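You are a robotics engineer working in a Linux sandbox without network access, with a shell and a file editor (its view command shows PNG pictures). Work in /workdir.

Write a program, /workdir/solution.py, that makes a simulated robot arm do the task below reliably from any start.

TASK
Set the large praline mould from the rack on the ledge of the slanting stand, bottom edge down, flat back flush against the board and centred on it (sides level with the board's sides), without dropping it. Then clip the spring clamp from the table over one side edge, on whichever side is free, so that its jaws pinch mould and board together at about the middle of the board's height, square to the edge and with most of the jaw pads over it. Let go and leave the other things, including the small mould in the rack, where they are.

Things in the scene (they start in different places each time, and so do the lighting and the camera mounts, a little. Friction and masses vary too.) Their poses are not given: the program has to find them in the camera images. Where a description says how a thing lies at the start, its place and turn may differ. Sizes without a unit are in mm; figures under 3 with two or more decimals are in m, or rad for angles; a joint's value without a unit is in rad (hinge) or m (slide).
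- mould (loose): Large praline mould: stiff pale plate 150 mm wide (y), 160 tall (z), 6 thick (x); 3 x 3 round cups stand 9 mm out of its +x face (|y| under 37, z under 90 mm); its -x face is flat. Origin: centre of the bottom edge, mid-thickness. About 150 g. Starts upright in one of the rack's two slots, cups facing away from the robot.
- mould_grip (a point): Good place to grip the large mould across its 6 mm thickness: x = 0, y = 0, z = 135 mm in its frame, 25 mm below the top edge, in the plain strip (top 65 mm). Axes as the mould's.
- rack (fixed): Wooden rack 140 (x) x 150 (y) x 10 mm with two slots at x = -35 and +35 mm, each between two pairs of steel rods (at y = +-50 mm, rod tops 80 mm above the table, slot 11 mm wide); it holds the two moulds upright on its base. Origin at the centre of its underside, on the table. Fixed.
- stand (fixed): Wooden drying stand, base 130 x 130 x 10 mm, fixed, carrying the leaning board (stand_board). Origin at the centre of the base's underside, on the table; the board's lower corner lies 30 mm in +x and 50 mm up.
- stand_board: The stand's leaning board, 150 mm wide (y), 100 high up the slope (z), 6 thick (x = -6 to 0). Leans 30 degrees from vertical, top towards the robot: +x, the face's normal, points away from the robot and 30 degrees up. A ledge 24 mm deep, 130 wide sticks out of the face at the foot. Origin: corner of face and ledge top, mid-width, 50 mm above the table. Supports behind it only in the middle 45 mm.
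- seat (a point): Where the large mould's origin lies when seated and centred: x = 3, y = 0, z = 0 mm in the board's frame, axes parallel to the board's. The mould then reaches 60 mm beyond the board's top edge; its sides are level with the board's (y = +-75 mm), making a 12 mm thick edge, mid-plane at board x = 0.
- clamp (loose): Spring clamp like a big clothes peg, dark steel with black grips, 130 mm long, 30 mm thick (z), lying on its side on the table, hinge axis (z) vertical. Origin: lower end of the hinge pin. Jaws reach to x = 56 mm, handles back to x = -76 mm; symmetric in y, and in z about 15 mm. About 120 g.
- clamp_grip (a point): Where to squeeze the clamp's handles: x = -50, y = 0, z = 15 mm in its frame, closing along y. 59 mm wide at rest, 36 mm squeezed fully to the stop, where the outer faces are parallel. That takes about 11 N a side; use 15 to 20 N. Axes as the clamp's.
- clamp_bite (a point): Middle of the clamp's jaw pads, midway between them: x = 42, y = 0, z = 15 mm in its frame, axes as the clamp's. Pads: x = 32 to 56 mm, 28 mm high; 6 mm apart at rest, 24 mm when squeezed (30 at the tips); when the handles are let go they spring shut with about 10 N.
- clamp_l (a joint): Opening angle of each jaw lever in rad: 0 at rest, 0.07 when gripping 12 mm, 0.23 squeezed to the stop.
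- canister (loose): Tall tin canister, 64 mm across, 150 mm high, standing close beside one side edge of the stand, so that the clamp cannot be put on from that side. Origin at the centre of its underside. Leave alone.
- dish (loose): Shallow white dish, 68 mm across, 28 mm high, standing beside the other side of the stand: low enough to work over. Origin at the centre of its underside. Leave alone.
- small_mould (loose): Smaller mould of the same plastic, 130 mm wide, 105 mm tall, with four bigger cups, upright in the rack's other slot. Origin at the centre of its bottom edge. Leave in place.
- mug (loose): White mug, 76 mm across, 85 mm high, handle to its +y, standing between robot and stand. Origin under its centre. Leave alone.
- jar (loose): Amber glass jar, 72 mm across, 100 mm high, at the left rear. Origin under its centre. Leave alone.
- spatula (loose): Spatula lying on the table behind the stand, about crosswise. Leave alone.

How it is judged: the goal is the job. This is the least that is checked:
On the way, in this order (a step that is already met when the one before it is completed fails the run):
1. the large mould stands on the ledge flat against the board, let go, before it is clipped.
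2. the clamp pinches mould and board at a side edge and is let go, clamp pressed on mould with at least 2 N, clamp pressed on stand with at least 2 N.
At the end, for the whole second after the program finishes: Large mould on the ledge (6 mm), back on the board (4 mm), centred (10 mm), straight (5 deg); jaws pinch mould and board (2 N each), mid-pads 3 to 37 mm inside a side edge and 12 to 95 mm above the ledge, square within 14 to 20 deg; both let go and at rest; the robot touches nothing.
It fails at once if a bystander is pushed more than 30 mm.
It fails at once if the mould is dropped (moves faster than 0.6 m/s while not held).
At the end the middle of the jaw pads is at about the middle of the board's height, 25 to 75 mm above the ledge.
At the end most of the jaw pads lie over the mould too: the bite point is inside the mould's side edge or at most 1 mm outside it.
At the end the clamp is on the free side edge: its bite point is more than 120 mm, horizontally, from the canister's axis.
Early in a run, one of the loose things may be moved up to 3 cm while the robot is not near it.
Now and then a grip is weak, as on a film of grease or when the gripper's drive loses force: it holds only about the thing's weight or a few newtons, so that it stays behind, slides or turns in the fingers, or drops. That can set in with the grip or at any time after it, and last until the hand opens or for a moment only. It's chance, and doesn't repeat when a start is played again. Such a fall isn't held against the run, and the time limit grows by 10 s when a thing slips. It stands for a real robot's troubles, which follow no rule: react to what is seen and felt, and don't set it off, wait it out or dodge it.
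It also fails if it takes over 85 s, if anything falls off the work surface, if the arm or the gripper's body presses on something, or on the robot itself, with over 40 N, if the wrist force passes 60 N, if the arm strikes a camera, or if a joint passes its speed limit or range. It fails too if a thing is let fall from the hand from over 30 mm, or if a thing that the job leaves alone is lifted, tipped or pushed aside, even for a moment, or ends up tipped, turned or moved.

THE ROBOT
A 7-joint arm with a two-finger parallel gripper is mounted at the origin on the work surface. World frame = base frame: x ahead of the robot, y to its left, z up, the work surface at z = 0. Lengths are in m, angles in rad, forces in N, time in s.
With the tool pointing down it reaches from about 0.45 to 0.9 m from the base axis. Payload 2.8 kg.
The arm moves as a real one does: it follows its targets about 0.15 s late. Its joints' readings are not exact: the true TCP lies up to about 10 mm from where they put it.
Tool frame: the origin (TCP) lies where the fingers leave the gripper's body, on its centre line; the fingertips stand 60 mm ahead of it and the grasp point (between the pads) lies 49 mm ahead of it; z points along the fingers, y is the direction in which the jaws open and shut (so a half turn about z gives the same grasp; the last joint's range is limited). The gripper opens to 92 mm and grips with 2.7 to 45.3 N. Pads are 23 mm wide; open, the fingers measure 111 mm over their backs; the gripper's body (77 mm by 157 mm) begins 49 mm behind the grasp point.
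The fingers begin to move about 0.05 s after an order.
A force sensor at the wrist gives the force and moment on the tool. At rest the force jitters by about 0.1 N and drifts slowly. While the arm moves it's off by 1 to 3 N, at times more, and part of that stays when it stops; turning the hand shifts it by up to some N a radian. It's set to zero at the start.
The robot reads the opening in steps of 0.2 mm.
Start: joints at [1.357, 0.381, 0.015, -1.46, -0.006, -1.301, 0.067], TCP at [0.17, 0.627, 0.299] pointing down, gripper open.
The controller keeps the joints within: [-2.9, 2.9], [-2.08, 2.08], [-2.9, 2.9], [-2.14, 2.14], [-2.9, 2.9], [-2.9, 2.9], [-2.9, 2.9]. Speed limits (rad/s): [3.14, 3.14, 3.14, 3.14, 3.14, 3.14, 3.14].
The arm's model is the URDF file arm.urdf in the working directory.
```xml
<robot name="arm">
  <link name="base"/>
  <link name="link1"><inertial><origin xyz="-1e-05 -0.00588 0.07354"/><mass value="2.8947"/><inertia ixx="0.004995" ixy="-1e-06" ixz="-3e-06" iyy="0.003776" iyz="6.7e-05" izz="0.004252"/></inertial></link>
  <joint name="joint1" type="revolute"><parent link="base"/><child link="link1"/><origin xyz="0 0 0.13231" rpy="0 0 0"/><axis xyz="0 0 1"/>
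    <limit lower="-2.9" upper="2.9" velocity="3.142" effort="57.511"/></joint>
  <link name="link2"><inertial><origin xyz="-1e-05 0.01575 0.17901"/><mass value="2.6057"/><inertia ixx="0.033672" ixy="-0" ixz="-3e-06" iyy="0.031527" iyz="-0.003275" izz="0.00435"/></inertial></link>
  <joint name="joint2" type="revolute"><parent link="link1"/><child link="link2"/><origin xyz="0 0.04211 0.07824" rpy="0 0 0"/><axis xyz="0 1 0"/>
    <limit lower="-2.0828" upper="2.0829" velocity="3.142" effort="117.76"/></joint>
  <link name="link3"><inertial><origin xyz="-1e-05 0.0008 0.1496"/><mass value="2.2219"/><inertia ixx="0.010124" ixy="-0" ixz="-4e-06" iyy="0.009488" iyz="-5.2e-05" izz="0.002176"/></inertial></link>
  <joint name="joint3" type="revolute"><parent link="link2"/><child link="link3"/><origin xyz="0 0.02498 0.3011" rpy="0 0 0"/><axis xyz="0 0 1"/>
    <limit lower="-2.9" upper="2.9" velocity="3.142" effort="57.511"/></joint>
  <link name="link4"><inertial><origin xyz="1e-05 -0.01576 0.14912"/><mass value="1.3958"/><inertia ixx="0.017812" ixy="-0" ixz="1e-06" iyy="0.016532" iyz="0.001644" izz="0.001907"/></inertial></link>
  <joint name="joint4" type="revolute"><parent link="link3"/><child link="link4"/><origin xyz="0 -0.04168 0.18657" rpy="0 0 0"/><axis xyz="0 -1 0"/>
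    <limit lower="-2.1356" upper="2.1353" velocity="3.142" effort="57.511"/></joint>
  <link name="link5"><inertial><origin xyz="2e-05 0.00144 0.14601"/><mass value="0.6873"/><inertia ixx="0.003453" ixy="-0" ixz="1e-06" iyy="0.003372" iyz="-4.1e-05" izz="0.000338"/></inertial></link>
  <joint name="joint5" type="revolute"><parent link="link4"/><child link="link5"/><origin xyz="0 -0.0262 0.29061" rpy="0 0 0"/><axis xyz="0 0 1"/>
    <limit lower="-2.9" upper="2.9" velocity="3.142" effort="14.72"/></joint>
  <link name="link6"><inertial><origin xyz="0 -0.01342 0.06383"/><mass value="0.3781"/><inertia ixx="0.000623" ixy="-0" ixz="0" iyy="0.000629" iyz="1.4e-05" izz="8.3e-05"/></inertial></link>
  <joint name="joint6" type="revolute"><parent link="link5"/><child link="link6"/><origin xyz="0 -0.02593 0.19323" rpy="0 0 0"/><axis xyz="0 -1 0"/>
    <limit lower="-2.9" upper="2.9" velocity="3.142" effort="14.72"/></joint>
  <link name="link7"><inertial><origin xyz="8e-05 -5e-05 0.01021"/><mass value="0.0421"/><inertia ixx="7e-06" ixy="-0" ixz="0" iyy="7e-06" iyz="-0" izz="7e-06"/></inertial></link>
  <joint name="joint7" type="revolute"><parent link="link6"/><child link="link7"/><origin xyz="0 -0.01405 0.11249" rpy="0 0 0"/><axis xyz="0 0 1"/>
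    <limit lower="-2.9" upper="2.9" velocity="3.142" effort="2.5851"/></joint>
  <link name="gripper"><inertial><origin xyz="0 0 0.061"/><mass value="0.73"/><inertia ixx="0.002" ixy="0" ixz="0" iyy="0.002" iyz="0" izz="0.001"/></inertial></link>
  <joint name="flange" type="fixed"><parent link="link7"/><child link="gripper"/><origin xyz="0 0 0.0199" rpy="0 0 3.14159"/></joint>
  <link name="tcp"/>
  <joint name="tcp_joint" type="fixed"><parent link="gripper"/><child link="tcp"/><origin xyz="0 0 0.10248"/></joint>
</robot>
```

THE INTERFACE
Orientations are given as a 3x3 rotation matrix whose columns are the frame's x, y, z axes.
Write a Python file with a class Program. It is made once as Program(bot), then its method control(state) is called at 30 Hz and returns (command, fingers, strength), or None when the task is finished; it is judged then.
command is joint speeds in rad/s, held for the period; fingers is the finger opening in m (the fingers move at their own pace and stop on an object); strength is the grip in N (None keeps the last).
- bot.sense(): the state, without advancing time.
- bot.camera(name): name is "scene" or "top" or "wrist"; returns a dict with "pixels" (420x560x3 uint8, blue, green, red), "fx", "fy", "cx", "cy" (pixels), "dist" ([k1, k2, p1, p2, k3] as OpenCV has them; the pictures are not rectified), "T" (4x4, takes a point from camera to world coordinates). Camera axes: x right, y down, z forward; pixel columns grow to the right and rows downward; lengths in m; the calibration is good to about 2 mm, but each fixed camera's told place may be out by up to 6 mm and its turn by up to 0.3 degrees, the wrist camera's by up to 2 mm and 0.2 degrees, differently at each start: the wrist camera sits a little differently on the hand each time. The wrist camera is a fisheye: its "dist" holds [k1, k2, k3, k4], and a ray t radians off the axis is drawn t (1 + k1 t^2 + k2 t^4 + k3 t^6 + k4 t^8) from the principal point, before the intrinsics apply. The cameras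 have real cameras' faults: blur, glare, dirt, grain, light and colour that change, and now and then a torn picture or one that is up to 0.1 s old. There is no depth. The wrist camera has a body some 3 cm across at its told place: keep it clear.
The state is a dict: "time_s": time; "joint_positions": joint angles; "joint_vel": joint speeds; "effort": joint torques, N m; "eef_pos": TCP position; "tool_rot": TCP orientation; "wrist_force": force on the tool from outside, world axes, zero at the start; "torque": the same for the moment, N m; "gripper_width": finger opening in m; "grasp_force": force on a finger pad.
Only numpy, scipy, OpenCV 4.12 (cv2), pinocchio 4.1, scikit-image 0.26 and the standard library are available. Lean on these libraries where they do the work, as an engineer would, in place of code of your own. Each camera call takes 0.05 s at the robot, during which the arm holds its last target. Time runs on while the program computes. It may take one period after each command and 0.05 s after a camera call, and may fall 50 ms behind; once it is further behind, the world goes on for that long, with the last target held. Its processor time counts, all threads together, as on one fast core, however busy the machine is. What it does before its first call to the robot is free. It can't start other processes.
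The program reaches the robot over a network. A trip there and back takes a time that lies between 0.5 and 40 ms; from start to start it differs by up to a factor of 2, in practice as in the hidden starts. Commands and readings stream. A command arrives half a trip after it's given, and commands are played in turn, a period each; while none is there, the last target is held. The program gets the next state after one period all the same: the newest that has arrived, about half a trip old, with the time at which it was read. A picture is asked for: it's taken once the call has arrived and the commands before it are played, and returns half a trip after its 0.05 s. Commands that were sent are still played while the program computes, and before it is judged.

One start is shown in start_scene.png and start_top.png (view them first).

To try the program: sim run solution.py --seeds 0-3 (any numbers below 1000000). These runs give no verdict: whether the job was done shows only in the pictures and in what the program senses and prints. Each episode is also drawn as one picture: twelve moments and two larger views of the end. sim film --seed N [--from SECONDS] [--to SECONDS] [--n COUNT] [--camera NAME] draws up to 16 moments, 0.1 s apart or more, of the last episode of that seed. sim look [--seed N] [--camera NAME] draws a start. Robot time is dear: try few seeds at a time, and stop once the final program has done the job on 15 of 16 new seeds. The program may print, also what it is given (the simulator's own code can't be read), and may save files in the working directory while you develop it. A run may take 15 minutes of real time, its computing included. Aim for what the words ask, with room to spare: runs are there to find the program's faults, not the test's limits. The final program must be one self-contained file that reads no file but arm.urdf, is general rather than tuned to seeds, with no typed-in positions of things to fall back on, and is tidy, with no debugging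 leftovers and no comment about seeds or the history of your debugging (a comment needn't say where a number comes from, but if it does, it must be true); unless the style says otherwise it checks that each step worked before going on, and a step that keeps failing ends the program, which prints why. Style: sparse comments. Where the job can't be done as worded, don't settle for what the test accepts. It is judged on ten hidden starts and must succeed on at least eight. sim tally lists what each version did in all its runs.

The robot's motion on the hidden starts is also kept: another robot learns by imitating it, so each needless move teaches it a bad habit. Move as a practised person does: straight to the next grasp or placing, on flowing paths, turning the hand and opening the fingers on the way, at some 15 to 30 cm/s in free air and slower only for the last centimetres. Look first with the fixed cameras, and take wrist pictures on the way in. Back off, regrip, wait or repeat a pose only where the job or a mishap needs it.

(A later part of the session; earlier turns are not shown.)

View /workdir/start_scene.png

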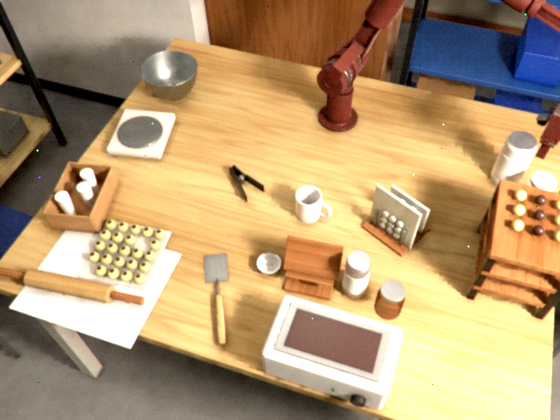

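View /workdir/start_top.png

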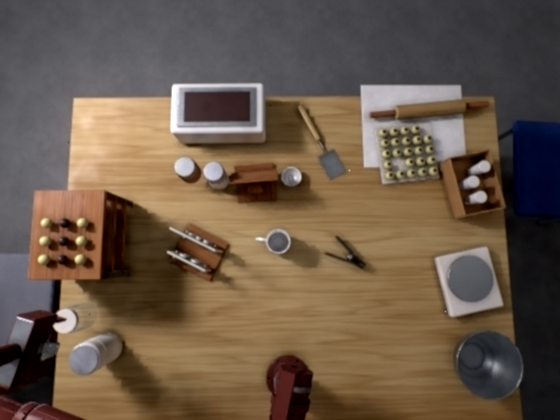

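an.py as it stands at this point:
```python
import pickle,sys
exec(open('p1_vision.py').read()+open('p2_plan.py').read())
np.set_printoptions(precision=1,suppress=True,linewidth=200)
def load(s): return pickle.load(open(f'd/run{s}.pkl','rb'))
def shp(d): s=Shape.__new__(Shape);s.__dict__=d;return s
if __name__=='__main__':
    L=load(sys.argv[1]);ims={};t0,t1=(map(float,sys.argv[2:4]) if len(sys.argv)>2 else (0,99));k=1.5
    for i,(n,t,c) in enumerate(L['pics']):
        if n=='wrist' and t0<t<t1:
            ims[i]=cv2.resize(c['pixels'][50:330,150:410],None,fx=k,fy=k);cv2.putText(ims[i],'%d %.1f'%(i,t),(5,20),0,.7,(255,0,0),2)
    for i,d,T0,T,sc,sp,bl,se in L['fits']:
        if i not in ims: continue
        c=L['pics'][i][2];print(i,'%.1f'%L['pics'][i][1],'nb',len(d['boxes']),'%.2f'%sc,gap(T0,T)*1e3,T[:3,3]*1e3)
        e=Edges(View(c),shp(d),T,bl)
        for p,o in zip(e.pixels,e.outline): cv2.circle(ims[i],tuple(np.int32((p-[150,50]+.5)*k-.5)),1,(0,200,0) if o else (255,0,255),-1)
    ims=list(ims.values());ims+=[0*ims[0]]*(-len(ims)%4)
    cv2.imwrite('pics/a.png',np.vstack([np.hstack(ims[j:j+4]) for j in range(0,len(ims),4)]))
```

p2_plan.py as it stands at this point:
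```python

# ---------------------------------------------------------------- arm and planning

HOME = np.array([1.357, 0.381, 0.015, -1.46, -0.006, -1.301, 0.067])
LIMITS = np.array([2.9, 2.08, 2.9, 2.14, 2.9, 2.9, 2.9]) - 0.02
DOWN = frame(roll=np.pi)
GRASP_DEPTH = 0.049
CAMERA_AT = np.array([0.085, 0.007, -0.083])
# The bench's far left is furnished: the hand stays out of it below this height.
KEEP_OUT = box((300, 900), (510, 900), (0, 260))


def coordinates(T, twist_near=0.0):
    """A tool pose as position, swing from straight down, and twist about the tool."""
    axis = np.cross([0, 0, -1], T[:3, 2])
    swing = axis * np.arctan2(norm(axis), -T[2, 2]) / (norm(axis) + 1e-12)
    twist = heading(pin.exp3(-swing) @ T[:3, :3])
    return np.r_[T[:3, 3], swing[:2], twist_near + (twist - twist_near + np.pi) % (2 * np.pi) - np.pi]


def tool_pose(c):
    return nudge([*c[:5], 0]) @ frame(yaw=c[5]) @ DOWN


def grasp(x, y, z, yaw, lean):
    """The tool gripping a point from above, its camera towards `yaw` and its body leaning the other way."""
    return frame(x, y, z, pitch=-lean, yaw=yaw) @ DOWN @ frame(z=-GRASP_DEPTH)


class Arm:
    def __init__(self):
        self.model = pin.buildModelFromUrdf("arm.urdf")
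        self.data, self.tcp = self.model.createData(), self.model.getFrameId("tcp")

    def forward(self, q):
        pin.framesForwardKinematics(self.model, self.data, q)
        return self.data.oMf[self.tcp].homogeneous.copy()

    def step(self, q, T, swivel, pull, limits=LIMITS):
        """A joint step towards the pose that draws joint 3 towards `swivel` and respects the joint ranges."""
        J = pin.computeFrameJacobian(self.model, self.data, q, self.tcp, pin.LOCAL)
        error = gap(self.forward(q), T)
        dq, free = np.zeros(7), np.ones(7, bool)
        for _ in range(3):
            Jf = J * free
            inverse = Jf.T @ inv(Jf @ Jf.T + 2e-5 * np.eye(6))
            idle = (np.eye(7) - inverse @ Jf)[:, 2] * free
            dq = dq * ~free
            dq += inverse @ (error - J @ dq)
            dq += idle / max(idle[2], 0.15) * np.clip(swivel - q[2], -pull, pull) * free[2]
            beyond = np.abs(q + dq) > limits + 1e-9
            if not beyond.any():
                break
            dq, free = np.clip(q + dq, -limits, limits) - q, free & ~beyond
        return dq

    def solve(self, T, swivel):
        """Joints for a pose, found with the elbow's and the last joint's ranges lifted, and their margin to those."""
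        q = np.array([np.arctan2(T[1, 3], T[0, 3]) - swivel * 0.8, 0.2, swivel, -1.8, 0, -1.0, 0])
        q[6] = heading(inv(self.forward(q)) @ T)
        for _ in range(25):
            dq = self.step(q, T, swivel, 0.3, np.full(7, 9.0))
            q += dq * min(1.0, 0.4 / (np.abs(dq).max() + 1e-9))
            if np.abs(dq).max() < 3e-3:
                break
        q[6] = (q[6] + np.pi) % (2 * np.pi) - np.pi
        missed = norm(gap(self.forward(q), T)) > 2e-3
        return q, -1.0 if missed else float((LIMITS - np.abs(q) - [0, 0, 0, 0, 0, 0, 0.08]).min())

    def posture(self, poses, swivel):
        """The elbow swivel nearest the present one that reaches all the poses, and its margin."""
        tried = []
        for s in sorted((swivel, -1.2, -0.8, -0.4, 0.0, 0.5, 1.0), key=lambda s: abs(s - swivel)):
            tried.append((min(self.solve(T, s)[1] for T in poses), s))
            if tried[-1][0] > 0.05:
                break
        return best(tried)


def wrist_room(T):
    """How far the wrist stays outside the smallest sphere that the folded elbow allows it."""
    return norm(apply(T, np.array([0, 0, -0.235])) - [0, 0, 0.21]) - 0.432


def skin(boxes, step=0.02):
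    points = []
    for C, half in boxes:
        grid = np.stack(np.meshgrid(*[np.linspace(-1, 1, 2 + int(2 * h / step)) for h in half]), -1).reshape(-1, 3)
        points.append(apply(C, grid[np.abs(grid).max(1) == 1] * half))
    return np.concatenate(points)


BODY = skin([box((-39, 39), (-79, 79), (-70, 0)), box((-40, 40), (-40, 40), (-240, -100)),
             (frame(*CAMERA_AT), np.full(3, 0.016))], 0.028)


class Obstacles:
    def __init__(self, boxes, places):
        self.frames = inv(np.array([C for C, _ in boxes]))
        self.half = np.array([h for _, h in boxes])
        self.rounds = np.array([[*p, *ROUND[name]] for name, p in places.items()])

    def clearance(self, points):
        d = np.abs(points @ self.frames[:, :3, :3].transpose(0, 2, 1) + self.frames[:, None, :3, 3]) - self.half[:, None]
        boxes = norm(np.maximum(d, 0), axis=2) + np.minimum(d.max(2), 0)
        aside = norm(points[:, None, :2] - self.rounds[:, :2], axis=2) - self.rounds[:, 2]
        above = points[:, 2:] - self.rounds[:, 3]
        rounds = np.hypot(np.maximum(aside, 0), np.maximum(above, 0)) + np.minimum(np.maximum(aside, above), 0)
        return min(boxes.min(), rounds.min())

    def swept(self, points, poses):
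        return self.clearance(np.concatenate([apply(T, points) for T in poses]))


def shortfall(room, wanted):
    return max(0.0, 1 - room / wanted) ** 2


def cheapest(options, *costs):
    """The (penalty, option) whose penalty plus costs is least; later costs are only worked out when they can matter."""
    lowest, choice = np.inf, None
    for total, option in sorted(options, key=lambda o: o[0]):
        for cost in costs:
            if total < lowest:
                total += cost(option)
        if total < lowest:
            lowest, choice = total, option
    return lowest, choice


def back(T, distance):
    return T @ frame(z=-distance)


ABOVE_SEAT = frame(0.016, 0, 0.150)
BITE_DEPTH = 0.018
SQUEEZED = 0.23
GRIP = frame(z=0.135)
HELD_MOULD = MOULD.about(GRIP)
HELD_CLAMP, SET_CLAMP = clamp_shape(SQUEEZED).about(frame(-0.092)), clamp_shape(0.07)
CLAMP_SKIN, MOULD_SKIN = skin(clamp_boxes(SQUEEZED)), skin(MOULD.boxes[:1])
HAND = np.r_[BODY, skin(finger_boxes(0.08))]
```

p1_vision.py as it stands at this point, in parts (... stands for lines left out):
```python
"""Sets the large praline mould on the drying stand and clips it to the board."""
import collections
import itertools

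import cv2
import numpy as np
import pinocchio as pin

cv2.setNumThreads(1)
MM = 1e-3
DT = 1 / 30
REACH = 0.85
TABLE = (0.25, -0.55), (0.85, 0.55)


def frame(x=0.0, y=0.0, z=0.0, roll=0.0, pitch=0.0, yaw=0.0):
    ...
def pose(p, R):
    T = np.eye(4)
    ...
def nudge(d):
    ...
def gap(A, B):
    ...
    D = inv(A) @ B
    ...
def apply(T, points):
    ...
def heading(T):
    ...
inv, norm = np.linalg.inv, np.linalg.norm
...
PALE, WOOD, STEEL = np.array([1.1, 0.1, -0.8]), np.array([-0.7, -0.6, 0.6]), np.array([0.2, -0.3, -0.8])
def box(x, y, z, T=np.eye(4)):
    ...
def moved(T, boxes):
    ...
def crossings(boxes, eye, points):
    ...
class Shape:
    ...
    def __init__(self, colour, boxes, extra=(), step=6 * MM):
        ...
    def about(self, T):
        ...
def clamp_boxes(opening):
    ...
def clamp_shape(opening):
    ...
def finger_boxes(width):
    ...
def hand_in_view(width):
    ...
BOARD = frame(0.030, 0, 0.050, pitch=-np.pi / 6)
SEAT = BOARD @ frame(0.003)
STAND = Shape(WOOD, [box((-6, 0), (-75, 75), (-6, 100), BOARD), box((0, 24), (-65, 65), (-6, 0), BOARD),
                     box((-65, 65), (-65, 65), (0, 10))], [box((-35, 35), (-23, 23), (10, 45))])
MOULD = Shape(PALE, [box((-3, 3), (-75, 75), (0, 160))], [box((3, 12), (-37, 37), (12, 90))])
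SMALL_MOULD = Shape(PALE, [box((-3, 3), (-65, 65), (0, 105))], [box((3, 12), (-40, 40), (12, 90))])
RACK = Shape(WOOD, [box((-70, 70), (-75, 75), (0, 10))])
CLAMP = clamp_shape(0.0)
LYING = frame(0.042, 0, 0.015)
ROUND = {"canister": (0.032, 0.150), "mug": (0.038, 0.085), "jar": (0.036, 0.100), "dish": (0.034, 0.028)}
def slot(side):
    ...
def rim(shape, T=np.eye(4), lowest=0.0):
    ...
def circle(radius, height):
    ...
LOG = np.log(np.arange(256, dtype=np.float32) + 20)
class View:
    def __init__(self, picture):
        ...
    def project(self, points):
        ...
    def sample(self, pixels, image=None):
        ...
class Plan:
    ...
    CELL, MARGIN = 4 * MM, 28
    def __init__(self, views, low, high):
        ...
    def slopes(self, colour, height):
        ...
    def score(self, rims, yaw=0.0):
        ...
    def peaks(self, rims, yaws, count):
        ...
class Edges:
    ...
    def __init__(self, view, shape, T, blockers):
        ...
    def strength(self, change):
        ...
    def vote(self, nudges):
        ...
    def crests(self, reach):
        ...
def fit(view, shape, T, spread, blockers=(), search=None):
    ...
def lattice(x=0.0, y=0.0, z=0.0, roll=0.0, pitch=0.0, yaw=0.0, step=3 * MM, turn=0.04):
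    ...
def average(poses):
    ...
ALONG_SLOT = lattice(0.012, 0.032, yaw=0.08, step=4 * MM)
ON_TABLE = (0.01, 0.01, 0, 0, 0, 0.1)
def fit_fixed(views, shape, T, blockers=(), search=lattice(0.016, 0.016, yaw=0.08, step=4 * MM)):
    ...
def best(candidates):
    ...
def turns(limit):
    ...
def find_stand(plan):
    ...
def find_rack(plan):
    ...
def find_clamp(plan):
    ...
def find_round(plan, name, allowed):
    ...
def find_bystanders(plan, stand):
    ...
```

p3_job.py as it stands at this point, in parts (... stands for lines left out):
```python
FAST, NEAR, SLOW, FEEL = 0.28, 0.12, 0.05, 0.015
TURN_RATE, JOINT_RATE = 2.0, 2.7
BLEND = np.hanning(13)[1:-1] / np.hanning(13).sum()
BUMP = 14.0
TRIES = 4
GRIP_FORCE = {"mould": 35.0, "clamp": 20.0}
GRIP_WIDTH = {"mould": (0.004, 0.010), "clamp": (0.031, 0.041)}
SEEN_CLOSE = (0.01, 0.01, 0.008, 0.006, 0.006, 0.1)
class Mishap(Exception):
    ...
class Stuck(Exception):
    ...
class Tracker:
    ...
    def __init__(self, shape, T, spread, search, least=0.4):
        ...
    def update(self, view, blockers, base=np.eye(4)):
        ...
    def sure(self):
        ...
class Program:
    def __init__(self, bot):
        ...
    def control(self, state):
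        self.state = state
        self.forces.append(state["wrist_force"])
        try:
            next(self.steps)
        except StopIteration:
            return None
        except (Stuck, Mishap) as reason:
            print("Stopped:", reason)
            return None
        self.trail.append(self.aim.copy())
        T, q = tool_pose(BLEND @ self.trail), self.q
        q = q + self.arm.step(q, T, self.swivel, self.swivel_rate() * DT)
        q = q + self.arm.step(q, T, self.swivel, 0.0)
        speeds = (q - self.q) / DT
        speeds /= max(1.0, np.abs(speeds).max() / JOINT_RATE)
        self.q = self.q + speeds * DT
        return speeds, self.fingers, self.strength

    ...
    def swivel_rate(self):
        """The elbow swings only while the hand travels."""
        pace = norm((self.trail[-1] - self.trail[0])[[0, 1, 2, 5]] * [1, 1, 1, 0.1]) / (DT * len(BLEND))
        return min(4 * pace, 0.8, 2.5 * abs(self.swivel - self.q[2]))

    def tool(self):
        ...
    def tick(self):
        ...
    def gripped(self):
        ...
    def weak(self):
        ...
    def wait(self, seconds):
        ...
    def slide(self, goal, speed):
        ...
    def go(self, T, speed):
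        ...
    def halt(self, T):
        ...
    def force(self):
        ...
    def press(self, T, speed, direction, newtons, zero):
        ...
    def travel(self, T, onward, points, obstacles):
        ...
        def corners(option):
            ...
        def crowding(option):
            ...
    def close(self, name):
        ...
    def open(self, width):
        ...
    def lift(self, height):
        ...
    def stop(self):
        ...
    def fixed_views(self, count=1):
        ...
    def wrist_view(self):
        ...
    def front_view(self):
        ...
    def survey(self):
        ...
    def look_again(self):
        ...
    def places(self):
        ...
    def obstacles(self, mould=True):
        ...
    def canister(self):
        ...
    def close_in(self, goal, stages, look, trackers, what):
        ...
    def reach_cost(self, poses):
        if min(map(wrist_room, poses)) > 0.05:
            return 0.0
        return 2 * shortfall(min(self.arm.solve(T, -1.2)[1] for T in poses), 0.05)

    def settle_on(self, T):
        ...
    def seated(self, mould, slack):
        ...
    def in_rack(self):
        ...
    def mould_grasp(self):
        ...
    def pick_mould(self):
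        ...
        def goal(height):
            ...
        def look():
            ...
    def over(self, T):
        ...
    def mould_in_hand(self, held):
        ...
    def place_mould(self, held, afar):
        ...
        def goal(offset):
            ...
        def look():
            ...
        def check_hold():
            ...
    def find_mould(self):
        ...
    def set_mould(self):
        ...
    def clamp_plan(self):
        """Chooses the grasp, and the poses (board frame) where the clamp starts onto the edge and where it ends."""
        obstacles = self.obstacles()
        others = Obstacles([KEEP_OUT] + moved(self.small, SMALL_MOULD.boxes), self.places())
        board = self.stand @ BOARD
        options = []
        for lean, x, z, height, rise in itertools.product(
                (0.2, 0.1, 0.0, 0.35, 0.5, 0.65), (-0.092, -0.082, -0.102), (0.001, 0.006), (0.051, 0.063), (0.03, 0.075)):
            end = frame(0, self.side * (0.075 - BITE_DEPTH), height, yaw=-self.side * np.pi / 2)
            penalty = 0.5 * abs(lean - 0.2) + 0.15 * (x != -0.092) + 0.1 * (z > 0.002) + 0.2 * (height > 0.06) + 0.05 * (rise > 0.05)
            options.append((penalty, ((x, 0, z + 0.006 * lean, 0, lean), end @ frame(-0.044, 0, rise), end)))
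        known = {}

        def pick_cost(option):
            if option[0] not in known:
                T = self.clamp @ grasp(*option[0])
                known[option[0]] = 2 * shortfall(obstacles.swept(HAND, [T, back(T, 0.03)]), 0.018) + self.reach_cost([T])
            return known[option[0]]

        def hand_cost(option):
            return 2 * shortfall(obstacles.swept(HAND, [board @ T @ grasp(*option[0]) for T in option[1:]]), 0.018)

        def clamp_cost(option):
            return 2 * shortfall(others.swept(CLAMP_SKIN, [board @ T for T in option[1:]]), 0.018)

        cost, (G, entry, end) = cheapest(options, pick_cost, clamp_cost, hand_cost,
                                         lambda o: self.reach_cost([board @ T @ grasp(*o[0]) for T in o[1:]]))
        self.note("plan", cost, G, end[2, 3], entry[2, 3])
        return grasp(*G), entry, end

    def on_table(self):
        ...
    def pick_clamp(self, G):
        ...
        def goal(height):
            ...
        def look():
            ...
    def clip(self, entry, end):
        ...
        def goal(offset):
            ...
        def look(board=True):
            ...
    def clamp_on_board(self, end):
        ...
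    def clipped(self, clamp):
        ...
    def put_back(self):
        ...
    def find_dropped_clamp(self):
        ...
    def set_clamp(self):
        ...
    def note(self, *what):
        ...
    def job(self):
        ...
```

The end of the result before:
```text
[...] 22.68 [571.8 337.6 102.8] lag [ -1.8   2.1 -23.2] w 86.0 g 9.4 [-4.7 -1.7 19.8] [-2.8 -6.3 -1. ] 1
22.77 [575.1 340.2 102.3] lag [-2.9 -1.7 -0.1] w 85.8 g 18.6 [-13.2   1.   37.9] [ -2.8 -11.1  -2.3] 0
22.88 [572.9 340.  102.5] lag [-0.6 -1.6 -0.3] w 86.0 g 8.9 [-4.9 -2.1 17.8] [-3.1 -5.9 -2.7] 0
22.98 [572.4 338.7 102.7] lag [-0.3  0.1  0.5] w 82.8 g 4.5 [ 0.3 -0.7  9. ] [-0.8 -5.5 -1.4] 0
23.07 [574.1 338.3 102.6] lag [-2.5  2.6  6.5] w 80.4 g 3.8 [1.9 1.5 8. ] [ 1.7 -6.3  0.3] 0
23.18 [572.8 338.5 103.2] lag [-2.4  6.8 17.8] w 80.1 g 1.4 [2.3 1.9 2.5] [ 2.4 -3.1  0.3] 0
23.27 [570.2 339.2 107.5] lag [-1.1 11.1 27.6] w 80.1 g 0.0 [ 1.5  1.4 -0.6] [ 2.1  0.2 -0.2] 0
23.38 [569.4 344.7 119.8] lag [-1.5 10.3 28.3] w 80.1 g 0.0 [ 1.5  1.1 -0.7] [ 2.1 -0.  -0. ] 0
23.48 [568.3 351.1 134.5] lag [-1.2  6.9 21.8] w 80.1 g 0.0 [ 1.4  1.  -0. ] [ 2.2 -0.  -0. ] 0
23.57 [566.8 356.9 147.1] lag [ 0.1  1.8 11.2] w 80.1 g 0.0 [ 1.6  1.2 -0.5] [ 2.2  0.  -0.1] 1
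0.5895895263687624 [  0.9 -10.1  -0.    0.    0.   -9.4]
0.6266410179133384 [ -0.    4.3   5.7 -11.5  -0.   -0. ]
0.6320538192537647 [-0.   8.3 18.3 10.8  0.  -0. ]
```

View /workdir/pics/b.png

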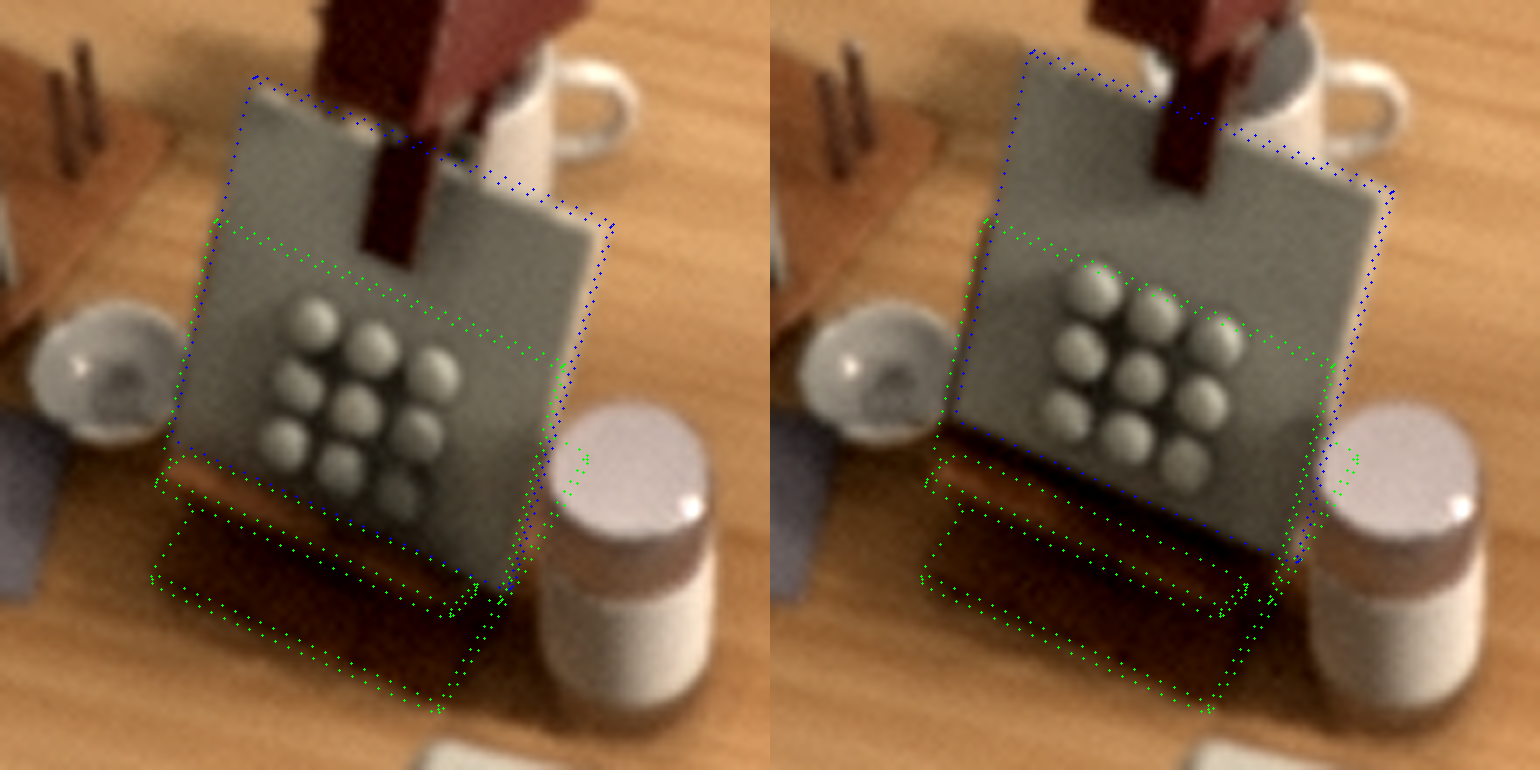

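```bash
cd /workdir; export OMP_NUM_THREADS=1 OPENBLAS_NUM_THREADS=1
python3 - <<'E'
s=open('p2_plan.py').read()
a=s.index('    def step(self');b=s.index('def wrist_room')
s=s[:a]+'''    def step(self, q, T, swivel, pull, limits=LIMITS):
        """A joint step towards the pose, within the limits, that also swings the elbow towards `swivel` by up to `pull`."""
        J = pin.computeFrameJacobian(self.model, self.data, q, self.tcp, pin.LOCAL)
        error = gap(self.forward(q), T)
        x, y, _ = apply(T, WRIST)
        idle = np.linalg.svd(J)[2][-1]
        # Joints 1 and 3 trade off: the shoulder turns past the wrist by as much as joint 3 turns back.
        wanted = idle[2] * (swivel - q[2]) + 0.5 * idle[0] * (np.arctan2(y, x) - swivel - q[0])
        swing = idle * np.clip(wanted / (idle[2] ** 2 + 0.5 * idle[0] ** 2 + 0.02), -pull, pull)
        dq = swing + J.T @ np.linalg.solve(J @ J.T + 1e-5 * np.eye(6), error)
        if (np.abs(q + dq) > limits).any():
            rows = np.vstack([J * np.array([1, 1, 1, 0.3, 0.3, 0.3])[:, None], 0.01 * np.eye(7)])
            targets = np.r_[error * [1, 1, 1, 0.3, 0.3, 0.3], np.zeros(7)]
            dq = lsq_linear(rows, targets, (-limits - q, limits - q), method="bvls").x
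        return dq

    def solve(self, T, swivel):
        """Joints for a pose, found with the joint ranges lifted, and their margin to those ranges."""
        x, y, _ = apply(T, WRIST)
        q = np.array([np.arctan2(y, x) - swivel, 0.2, swivel, -1.8, 0, -1.0, 0])
        q[6] = heading(inv(self.forward(q)) @ T)
        for _ in range(25):
            dq = self.step(q, T, swivel, 0.2, np.inf)
            q += dq * min(1.0, 0.4 / (np.abs(dq).max() + 1e-9))
            if np.abs(dq).max() < 5e-3:
                break
        q[6] = (q[6] + np.pi) % (2 * np.pi) - np.pi
        missed = norm(gap(self.forward(q), T)) > 5e-3
        return q, -1.0 if missed else float((LIMITS - np.abs(q) - [0, 0, 0, 0, 0, 0, 0.08]).min())

    def posture(self, poses, swivel):
        """The margin and value of the elbow swivel nearest the present one that reaches all the poses."""
        tried = []
        for s in sorted({swivel, FOLDED, -1.0, -0.65, -0.3, 0.0, 0.5, 1.0}, key=lambda s: abs(s - swivel)):
            tried.append((min(self.solve(T, s)[1] for T in poses), s))
            if tried[-1][0] > 0.06:
                break
        return best(tried)


'''+s[b:]
s=s.replace("apply(T, np.array([0, 0, -0.235]))","apply(T, WRIST)").replace("GRASP_DEPTH = 0.049\n","GRASP_DEPTH = 0.049\nWRIST = np.array([0, 0, -0.235])\nFOLDED = -1.35  # the elbow swivel that brings the wrist closest to the base\n")
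open('p2_plan.py','w').write(s)
s=open('p1_vision.py').read().replace("import pinocchio as pin\n","import pinocchio as pin\nfrom scipy.optimize import lsq_linear\n");open('p1_vision.py','w').write(s)

s=open('p3_job.py').read()
s=s.replace("self.arm.solve(T, -1.2)","self.arm.solve(T, FOLDED)")
s=s.replace("return min(4 * pace, 0.8, 2.5 * abs(self.swivel - self.q[2]))","return min(6 * pace, 1.3)")
s=s.replace("        q = q + self.arm.step(q, T, self.swivel, self.swivel_rate() * DT)\n","        q = q + self.arm.step(q, T, self.swivel, self.swivel_rate() * DT, ease=4 * DT)\n")
s=s.replace('''        for lean, x, z, height, rise in itertools.product(
                (0.2, 0.1, 0.0, 0.35, 0.5, 0.65), (-0.092, -0.082, -0.102), (0.001, 0.006), (0.051, 0.063), (0.03, 0.075)):
            end = frame(0, self.side * (0.075 - BITE_DEPTH), height, yaw=-self.side * np.pi / 2)
            penalty = 0.5 * abs(lean - 0.2) + 0.15 * (x != -0.092) + 0.1 * (z > 0.002) + 0.2 * (height > 0.06) + 0.05 * (rise > 0.05)
            options.append((penalty, ((x, 0, z + 0.006 * lean, 0, lean), end @ frame(-0.044, 0, rise), end)))
''','''        for (a, height), (b, rise), (c, cant) in itertools.product(
                ((0, 0.052), (0.2, 0.064)), ((0, 0.03), (0.05, 0.075)), ((0, 0), (0.3, 0.06), (0.6, 0.12))):
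            end = frame(0, self.side * (0.075 - BITE_DEPTH), height, yaw=-self.side * np.pi / 2)
            way = frame(0, self.side * 0.044, rise) @ end @ frame(roll=-self.side * cant), end @ frame(roll=-self.side * cant)
            for lean, (d, x), (e, z) in itertools.product(
                    (0.0, 0.1, 0.2, 0.35, 0.5, 0.65), ((0, -0.092), (0.15, -0.082), (0.15, -0.102)), ((0, 0.001), (0.1, 0.006))):
                options.append((0.5 * abs(lean - 0.2) + a + b + c + d + e, ((x, 0, z + 0.006 * lean, 0, lean), *way)))
''')
s=s.replace('''self.note("plan", cost, G, end[2, 3], entry[2, 3])''','''self.note("plan", cost, G, end[2, 3], entry[2, 3], end[0, 2])''')
open('p3_job.py','w').write(s)
s=open('p2_plan.py').read()
s=s.replace("def step(self, q, T, swivel, pull, limits=LIMITS):","def step(self, q, T, swivel, pull, limits=LIMITS, ease=1.0):").replace("np.clip(wanted / (","np.clip(ease * wanted / (")
open('p2_plan.py','w').write(s)
E
cat > mock.py <<'E'
import pickle,sys,time
exec(open('p1_vision.py').read()+open('p2_plan.py').read()+open('p3_job.py').read())
np.set_printoptions(precision=2,suppress=True,linewidth=200)
R=pickle.load(open('d/res0.pk','rb'))
def fit(v,sh,T,*a,**k): return T,.8
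class M(Program):
    def survey(s):
        r=s.r;s.stand,s.rack,s.mould,s.small,s.clamp,s.side=[r[k] for k in('stand','rack','mould','small','clamp','side')]
        s.rounds={k:(1,r[k]) for k in ROUND}
    def look_again(s): pass
    def wrist_view(s): return None,s.tool(),[]
    def front_view(s): return None,s.tool()
    def press(s,T,speed,d,n,z):
        yield from s.go(average([T,tool_pose(s.aim),tool_pose(s.aim)]),speed);yield from s.wait(.4);return True
    def note(s,*a):
        if a[0]=='plan': s.pl=np.r_[a[1],a[2][0]*1e3,a[2][2]*1e3,a[2][4],a[3]*1e3,a[4]*1e3,a[5]]
class B:
    def sense(s): return {}
for i in (map(int,sys.argv[1:]) if sys.argv[1:] else R):
    p=M(B());p.r=R[i];p.pl=0;Q=[HOME]*6;w=.092;t=0;err=[];clr=[];dts=[];A=Arm()
    while t<60:
        T=A.forward(Q[-5]);w+=np.clip(p.fingers-w,-.01,.01)
        if p.fingers<.03: w=max(w,.006 if p.strength>30 else .036)
        st=dict(time_s=t,eef_pos=T[:3,3],tool_rot=T[:3,:3],wrist_force=np.zeros(3),gripper_width=w,grasp_force=p.strength)
        c=time.process_time();r=p.control(st);dts.append(time.process_time()-c)
        if r is None: break
        t+=DT;Q.append(p.q.copy());err.append(norm(gap(A.forward(p.q),tool_pose(BLEND@p.trail))*[1,1,1,.2,.2,.2]))
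        T=A.forward(np.mean(Q[-7:-1],0))
        if t>.6 and len(Q)%2:
            O=Obstacles([KEEP_OUT]+moved(p.small,SMALL_MOULD.boxes),p.places());pts=np.r_[BODY,skin(finger_boxes(w))]
            a=min(O.swept(pts,[T]),p.obstacles(mould=p.holding!='mould').swept(BODY,[T]))
            b=O.swept(apply(p.held,MOULD_SKIN if p.holding=='mould' else CLAMP_SKIN),[T]) if p.holding else 1
            clr.append((a,b,t))
    Q=np.array(Q);V=np.diff(Q,axis=0)/DT;clr=np.array(clr)
    print('%2d t %.1f err %.1f@%.1f vmax %.1f acc %.0f q4 %.2f q7 %.2f q6 %.2f hand %d@%.1f held %d@%.1f cpu %d'%(i,t,max(err)*1e3,np.argmax(err)*DT,abs(V).max(),abs(np.diff(V,axis=0)).max()/DT,Q[:,3].min(),abs(Q[:,6]).max(),Q[:,5].max(),clr[:,0].min()*1e3,clr[clr[:,0].argmin(),2],clr[:,1].min()*1e3,clr[clr[:,1].argmin(),2],max(dts)*1e3),np.sort(dts)[-4:-1],p.pl)
    if len(sys.argv)==2:
        for k in range(0,len(Q)-6,5): print('%.1f'%(k*DT),Q[k+6],A.forward(Q[k+6])[:3,3],'%.1f'%(err[k]*1e3))
E
python3 mock.py | grep -v Done
```

```text
 0 t 16.6 err 0.0@9.3 vmax 2.1 acc 10 q4 -2.08 q7 2.45 q6 -0.44 hand 24@4.8 held 12@8.1 cpu 7 [0.   0.01 0.01] [  0.  -92.    2.2   0.2  52.   82.    0. ]
 1 t 18.6 err 0.0@15.1 vmax 2.1 acc 22 q4 -2.06 q7 2.66 q6 -0.34 hand 24@5.2 held 16@7.9 cpu 19 [0.01 0.01 0.01] [  0.  -92.    2.2   0.2  52.   82.    0. ]
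 2 t 19.4 err 0.0@15.9 vmax 2.1 acc 28 q4 -2.09 q7 2.79 q6 -0.62 hand 4@15.0 held 19@8.0 cpu 259 [0.02 0.02 0.05] [  1.34 -82.     6.     0.    52.    82.     0.06]
 3 t 18.2 err 4.3@15.0 vmax 2.7 acc 46 q4 -2.03 q7 2.65 q6 -0.52 hand 24@5.0 held 17@8.4 cpu 50 [0.01 0.01 0.02] [   0.15 -102.      2.2     0.2    52.     82.      0.  ]
 4 t 18.9 err 0.0@15.5 vmax 2.7 acc 13 q4 -2.06 q7 2.22 q6 -0.40 hand -1@12.6 held 0@17.6 cpu 41 [0.01 0.01 0.04] [  3.16 -92.     6.6    0.1   52.   127.     0.  ]
 5 t 18.4 err 0.0@6.2 vmax 1.8 acc 7 q4 -2.03 q7 2.64 q6 -0.44 hand 15@17.6 held 14@7.4 cpu 46 [0.01 0.01 0.01] [  0.08 -92.     1.6    0.1   52.    82.     0.  ]
 6 t 19.2 err 6.0@16.5 vmax 2.7 acc 29 q4 -2.09 q7 2.72 q6 -0.39 hand -3@14.1 held 13@7.7 cpu 47 [0.01 0.01 0.03] [  3.18 -82.     6.     0.    52.    82.     0.  ]
 7 t 17.7 err 0.0@14.8 vmax 1.9 acc 9 q4 -2.01 q7 2.61 q6 -0.49 hand 18@17.0 held 8@9.0 cpu 42 [0.01 0.01 0.02] [  0.2 -92.    2.2   0.2  64.   94.    0. ]
 8 t 15.4 err 0.0@5.3 vmax 1.1 acc 6 q4 -2.02 q7 2.57 q6 -0.46 hand 24@3.5 held 18@6.9 cpu 12 [0.   0.01 0.01] [  0.  -92.    2.2   0.2  52.   82.    0. ]
 9 t 18.2 err 0.0@1.3 vmax 2.3 acc 38 q4 -2.04 q7 2.58 q6 -0.45 hand 13@16.6 held 20@8.5 cpu 50 [0.01 0.01 0.03] [  0.33 -92.     6.     0.    52.    82.     0.  ]
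10 t 16.3 err 0.0@5.0 vmax 1.4 acc 7 q4 -2.12 q7 2.38 q6 -0.41 hand 16@3.2 held 13@6.1 cpu 17 [0.   0.   0.01] [  0.  -92.    2.2   0.2  52.   82.    0. ]
11 t 14.9 err 0.0@4.8 vmax 1.8 acc 17 q4 -2.06 q7 2.83 q6 -0.50 hand 24@3.1 held 14@6.0 cpu 19 [0.01 0.01 0.01] [  0.07 -92.     3.1    0.35  52.    82.     0.  ]
12 t 18.5 err 0.0@13.2 vmax 1.4 acc 14 q4 -2.08 q7 2.60 q6 -0.43 hand 24@4.8 held 18@7.8 cpu 50 [0.   0.01 0.01] [  0.  -92.    2.2   0.2  52.   82.    0. ]
13 t 19.4 err 13.2@16.4 vmax 2.7 acc 37 q4 -2.04 q7 2.68 q6 -0.44 hand 24@5.4 held 19@8.2 cpu 48 [0.   0.01 0.01] [  0.  -92.    2.2   0.2  52.   82.    0. ]
14 t 17.2 err 0.0@5.2 vmax 1.5 acc 7 q4 -2.02 q7 2.56 q6 -0.43 hand 15@16.4 held 11@7.0 cpu 48 [0.01 0.01 0.01] [  0.08 -92.     1.6    0.1   52.    82.     0.  ]
15 t 16.1 err 0.0@8.7 vmax 1.1 acc 5 q4 -2.08 q7 2.66 q6 -0.44 hand 24@3.6 held 17@6.4 cpu 14 [0.   0.   0.01] [  0.  -92.    2.2   0.2  52.   82.    0. ]
16 t 18.4 err 3.0@1.3 vmax 2.7 acc 40 q4 -2.03 q7 2.71 q6 -0.57 hand 5@17.2 held 16@7.9 cpu 266 [0.01 0.01 0.05] [  1.18 -92.     1.     0.    52.    82.     0.12]
17 t 16.0 err 0.0@8.8 vmax 2.1 acc 21 q4 -2.06 q7 2.64 q6 -0.45 hand 24@3.7 held 11@7.5 cpu 14 [0.   0.01 0.01] [  0.  -92.    2.2   0.2  52.   82.    0. ]
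18 t 17.0 err 0.0@8.2 vmax 2.1 acc 24 q4 -2.05 q7 2.32 q6 -0.44 hand 24@3.4 held 6@7.1 cpu 45 [0.   0.01 0.02] [  0.  -92.    2.2   0.2  52.   82.    0. ]
19 t 16.4 err 0.0@14.0 vmax 2.1 acc 20 q4 -2.12 q7 2.61 q6 -0.59 hand 16@3.1 held 18@6.3 cpu 272 [0.02 0.03 0.03] [  0.51 -92.     2.2    0.2   52.    82.     0.06]
20 t 18.6 err 0.0@6.5 vmax 2.1 acc 13 q4 -2.05 q7 2.58 q6 -0.45 hand 17@17.9 held 18@8.0 cpu 31 [0.01 0.01 0.02] [  0.1 -92.    1.6   0.1  52.  127.    0. ]
21 t 14.9 err 0.0@8.4 vmax 1.9 acc 10 q4 -2.03 q7 2.34 q6 -0.40 hand 24@3.3 held 16@7.2 cpu 12 [0.   0.01 0.01] [  0.  -92.    2.2   0.2  52.   82.    0. ]
22 t 15.4 err 0.0@8.5 vmax 1.1 acc 5 q4 -2.03 q7 2.11 q6 -0.37 hand 24@3.6 held 16@6.6 cpu 12 [0.   0.   0.01] [  0.  -92.    2.2   0.2  52.   82.    0. ]
23 t 19.4 err 0.0@3.1 vmax 2.3 acc 19 q4 -2.08 q7 2.73 q6 -0.48 hand 24@5.5 held 5@9.8 cpu 21 [0.01 0.01 0.01] [  0.  -92.    2.2   0.2  52.   82.    0. ]
24 t 19.2 err 185.1@2.6 vmax 2.7 acc 162 q4 -2.12 q7 2.71 q6 -0.46 hand 24@5.0 held 10@7.7 cpu 49 [0.01 0.01 0.01] [  0.  -92.    2.2   0.2  52.   82.    0. ]
25 t 15.3 err 0.0@8.1 vmax 1.1 acc 7 q4 -2.03 q7 2.60 q6 -0.45 hand 24@3.2 held 19@6.0 cpu 15 [0.   0.01 0.01] [  0.  -92.    2.2   0.2  52.   82.    0. ]
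26 t 20.1 err 9.3@17.0 vmax 2.7 acc 29 q4 -2.07 q7 2.72 q6 -0.46 hand 24@5.4 held 19@9.3 cpu 46 [0.   0.01 0.01] [  0.  -92.    2.2   0.2  52.   82.    0. ]
27 t 17.8 err 0.0@8.5 vmax 2.0 acc 8 q4 -2.08 q7 2.59 q6 -0.46 hand 24@3.5 held 12@7.2 cpu 47 [0.   0.   0.01] [  0.  -92.    2.2   0.2  52.   82.    0. ]
28 t 17.5 err 0.0@10.2 vmax 1.8 acc 21 q4 -2.04 q7 2.70 q6 -0.55 hand 16@16.3 held 2@16.5 cpu 73 [0.01 0.01 0.03] [  1.79 -92.     2.2    0.2   64.    94.     0.  ]
29 t 15.7 err 0.0@9.1 vmax 2.0 acc 17 q4 -2.02 q7 2.84 q6 -0.55 hand 24@3.6 held 13@7.1 cpu 19 [0.01 0.01 0.01] [  0.  -92.    2.2   0.2  52.   82.    0. ]
30 t 18.2 err 0.0@5.5 vmax 1.9 acc 9 q4 -2.07 q7 2.63 q6 -0.44 hand 24@3.6 held 17@6.4 cpu 48 [0.   0.01 0.01] [  0.  -92.    2.2   0.2  52.   82.    0. ]
31 t 16.2 err 0.0@8.0 vmax 2.1 acc 14 q4 -2.02 q7 2.64 q6 -0.44 hand 24@3.4 held 14@5.9 cpu 17 [0.   0.01 0.01] [  0.  -92.    2.2   0.2  52.   82.    0. ]
32 t 18.4 err 0.0@5.7 vmax 2.4 acc 23 q4 -2.02 q7 2.66 q6 -0.56 hand 24@4.0 held 15@7.5 cpu 20 [0.01 0.02 0.02] [  0.  -92.    2.2   0.2  52.   82.    0. ]
33 t 20.5 err 0.0@10.6 vmax 2.2 acc 21 q4 -2.02 q7 2.72 q6 -0.47 hand 13@13.4 held 10@8.2 cpu 31 [0.01 0.02 0.02] [  0.54 -82.     6.     0.    52.    82.     0.  ]
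34 t 17.5 err 0.0@4.9 vmax 2.3 acc 23 q4 -2.07 q7 2.73 q6 -0.57 hand 24@3.3 held 17@6.2 cpu 20 [0.01 0.01 0.02] [  0.  -92.    2.2   0.2  52.   82.    0. ]
35 t 18.5 err 0.0@4.5 vmax 2.5 acc 29 q4 -2.07 q7 2.70 q6 -0.44 hand 18@17.8 held 16@5.8 cpu 18 [0.01 0.01 0.01] [  0.  -92.    2.2   0.2  52.   82.    0. ]
36 t 17.1 err 0.0@6.3 vmax 2.1 acc 10 q4 -2.12 q7 2.39 q6 -0.34 hand 24@5.1 held 9@8.5 cpu 11 [0.   0.01 0.01] [  0.  -92.    2.2   0.2  52.   82.    0. ]
37 t 18.6 err 0.2@10.1 vmax 2.7 acc 14 q4 -2.09 q7 2.55 q6 -0.44 hand 24@5.0 held 16@8.3 cpu 50 [0.01 0.01 0.01] [  0.  -92.    2.2   0.2  52.   82.    0. ]
38 t 19.1 err 0.0@10.7 vmax 2.4 acc 9 q4 -2.09 q7 2.20 q6 -0.55 hand 16@5.2 held 8@8.3 cpu 20 [0.01 0.01 0.02] [  0.  -92.    2.2   0.2  52.   82.    0. ]
39 t 17.2 err 0.0@14.4 vmax 2.1 acc 9 q4 -2.06 q7 2.26 q6 -0.40 hand 24@3.4 held 16@6.0 cpu 14 [0.01 0.01 0.01] [  0.  -92.    2.2   0.2  52.   82.    0. ]
40 t 18.5 err 0.0@5.1 vmax 1.7 acc 22 q4 -2.04 q7 2.73 q6 -0.50 hand 24@3.8 held 11@6.4 cpu 51 [0.   0.01 0.01] [  0.  -92.    2.2   0.2  52.   82.    0. ]
41 t 15.2 err 0.0@8.7 vmax 2.5 acc 34 q4 -2.05 q7 2.72 q6 -0.54 hand 24@3.5 held 13@6.8 cpu 45 [0.01 0.01 0.02] [  0.  -92.    2.2   0.2  52.   82.    0. ]
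```

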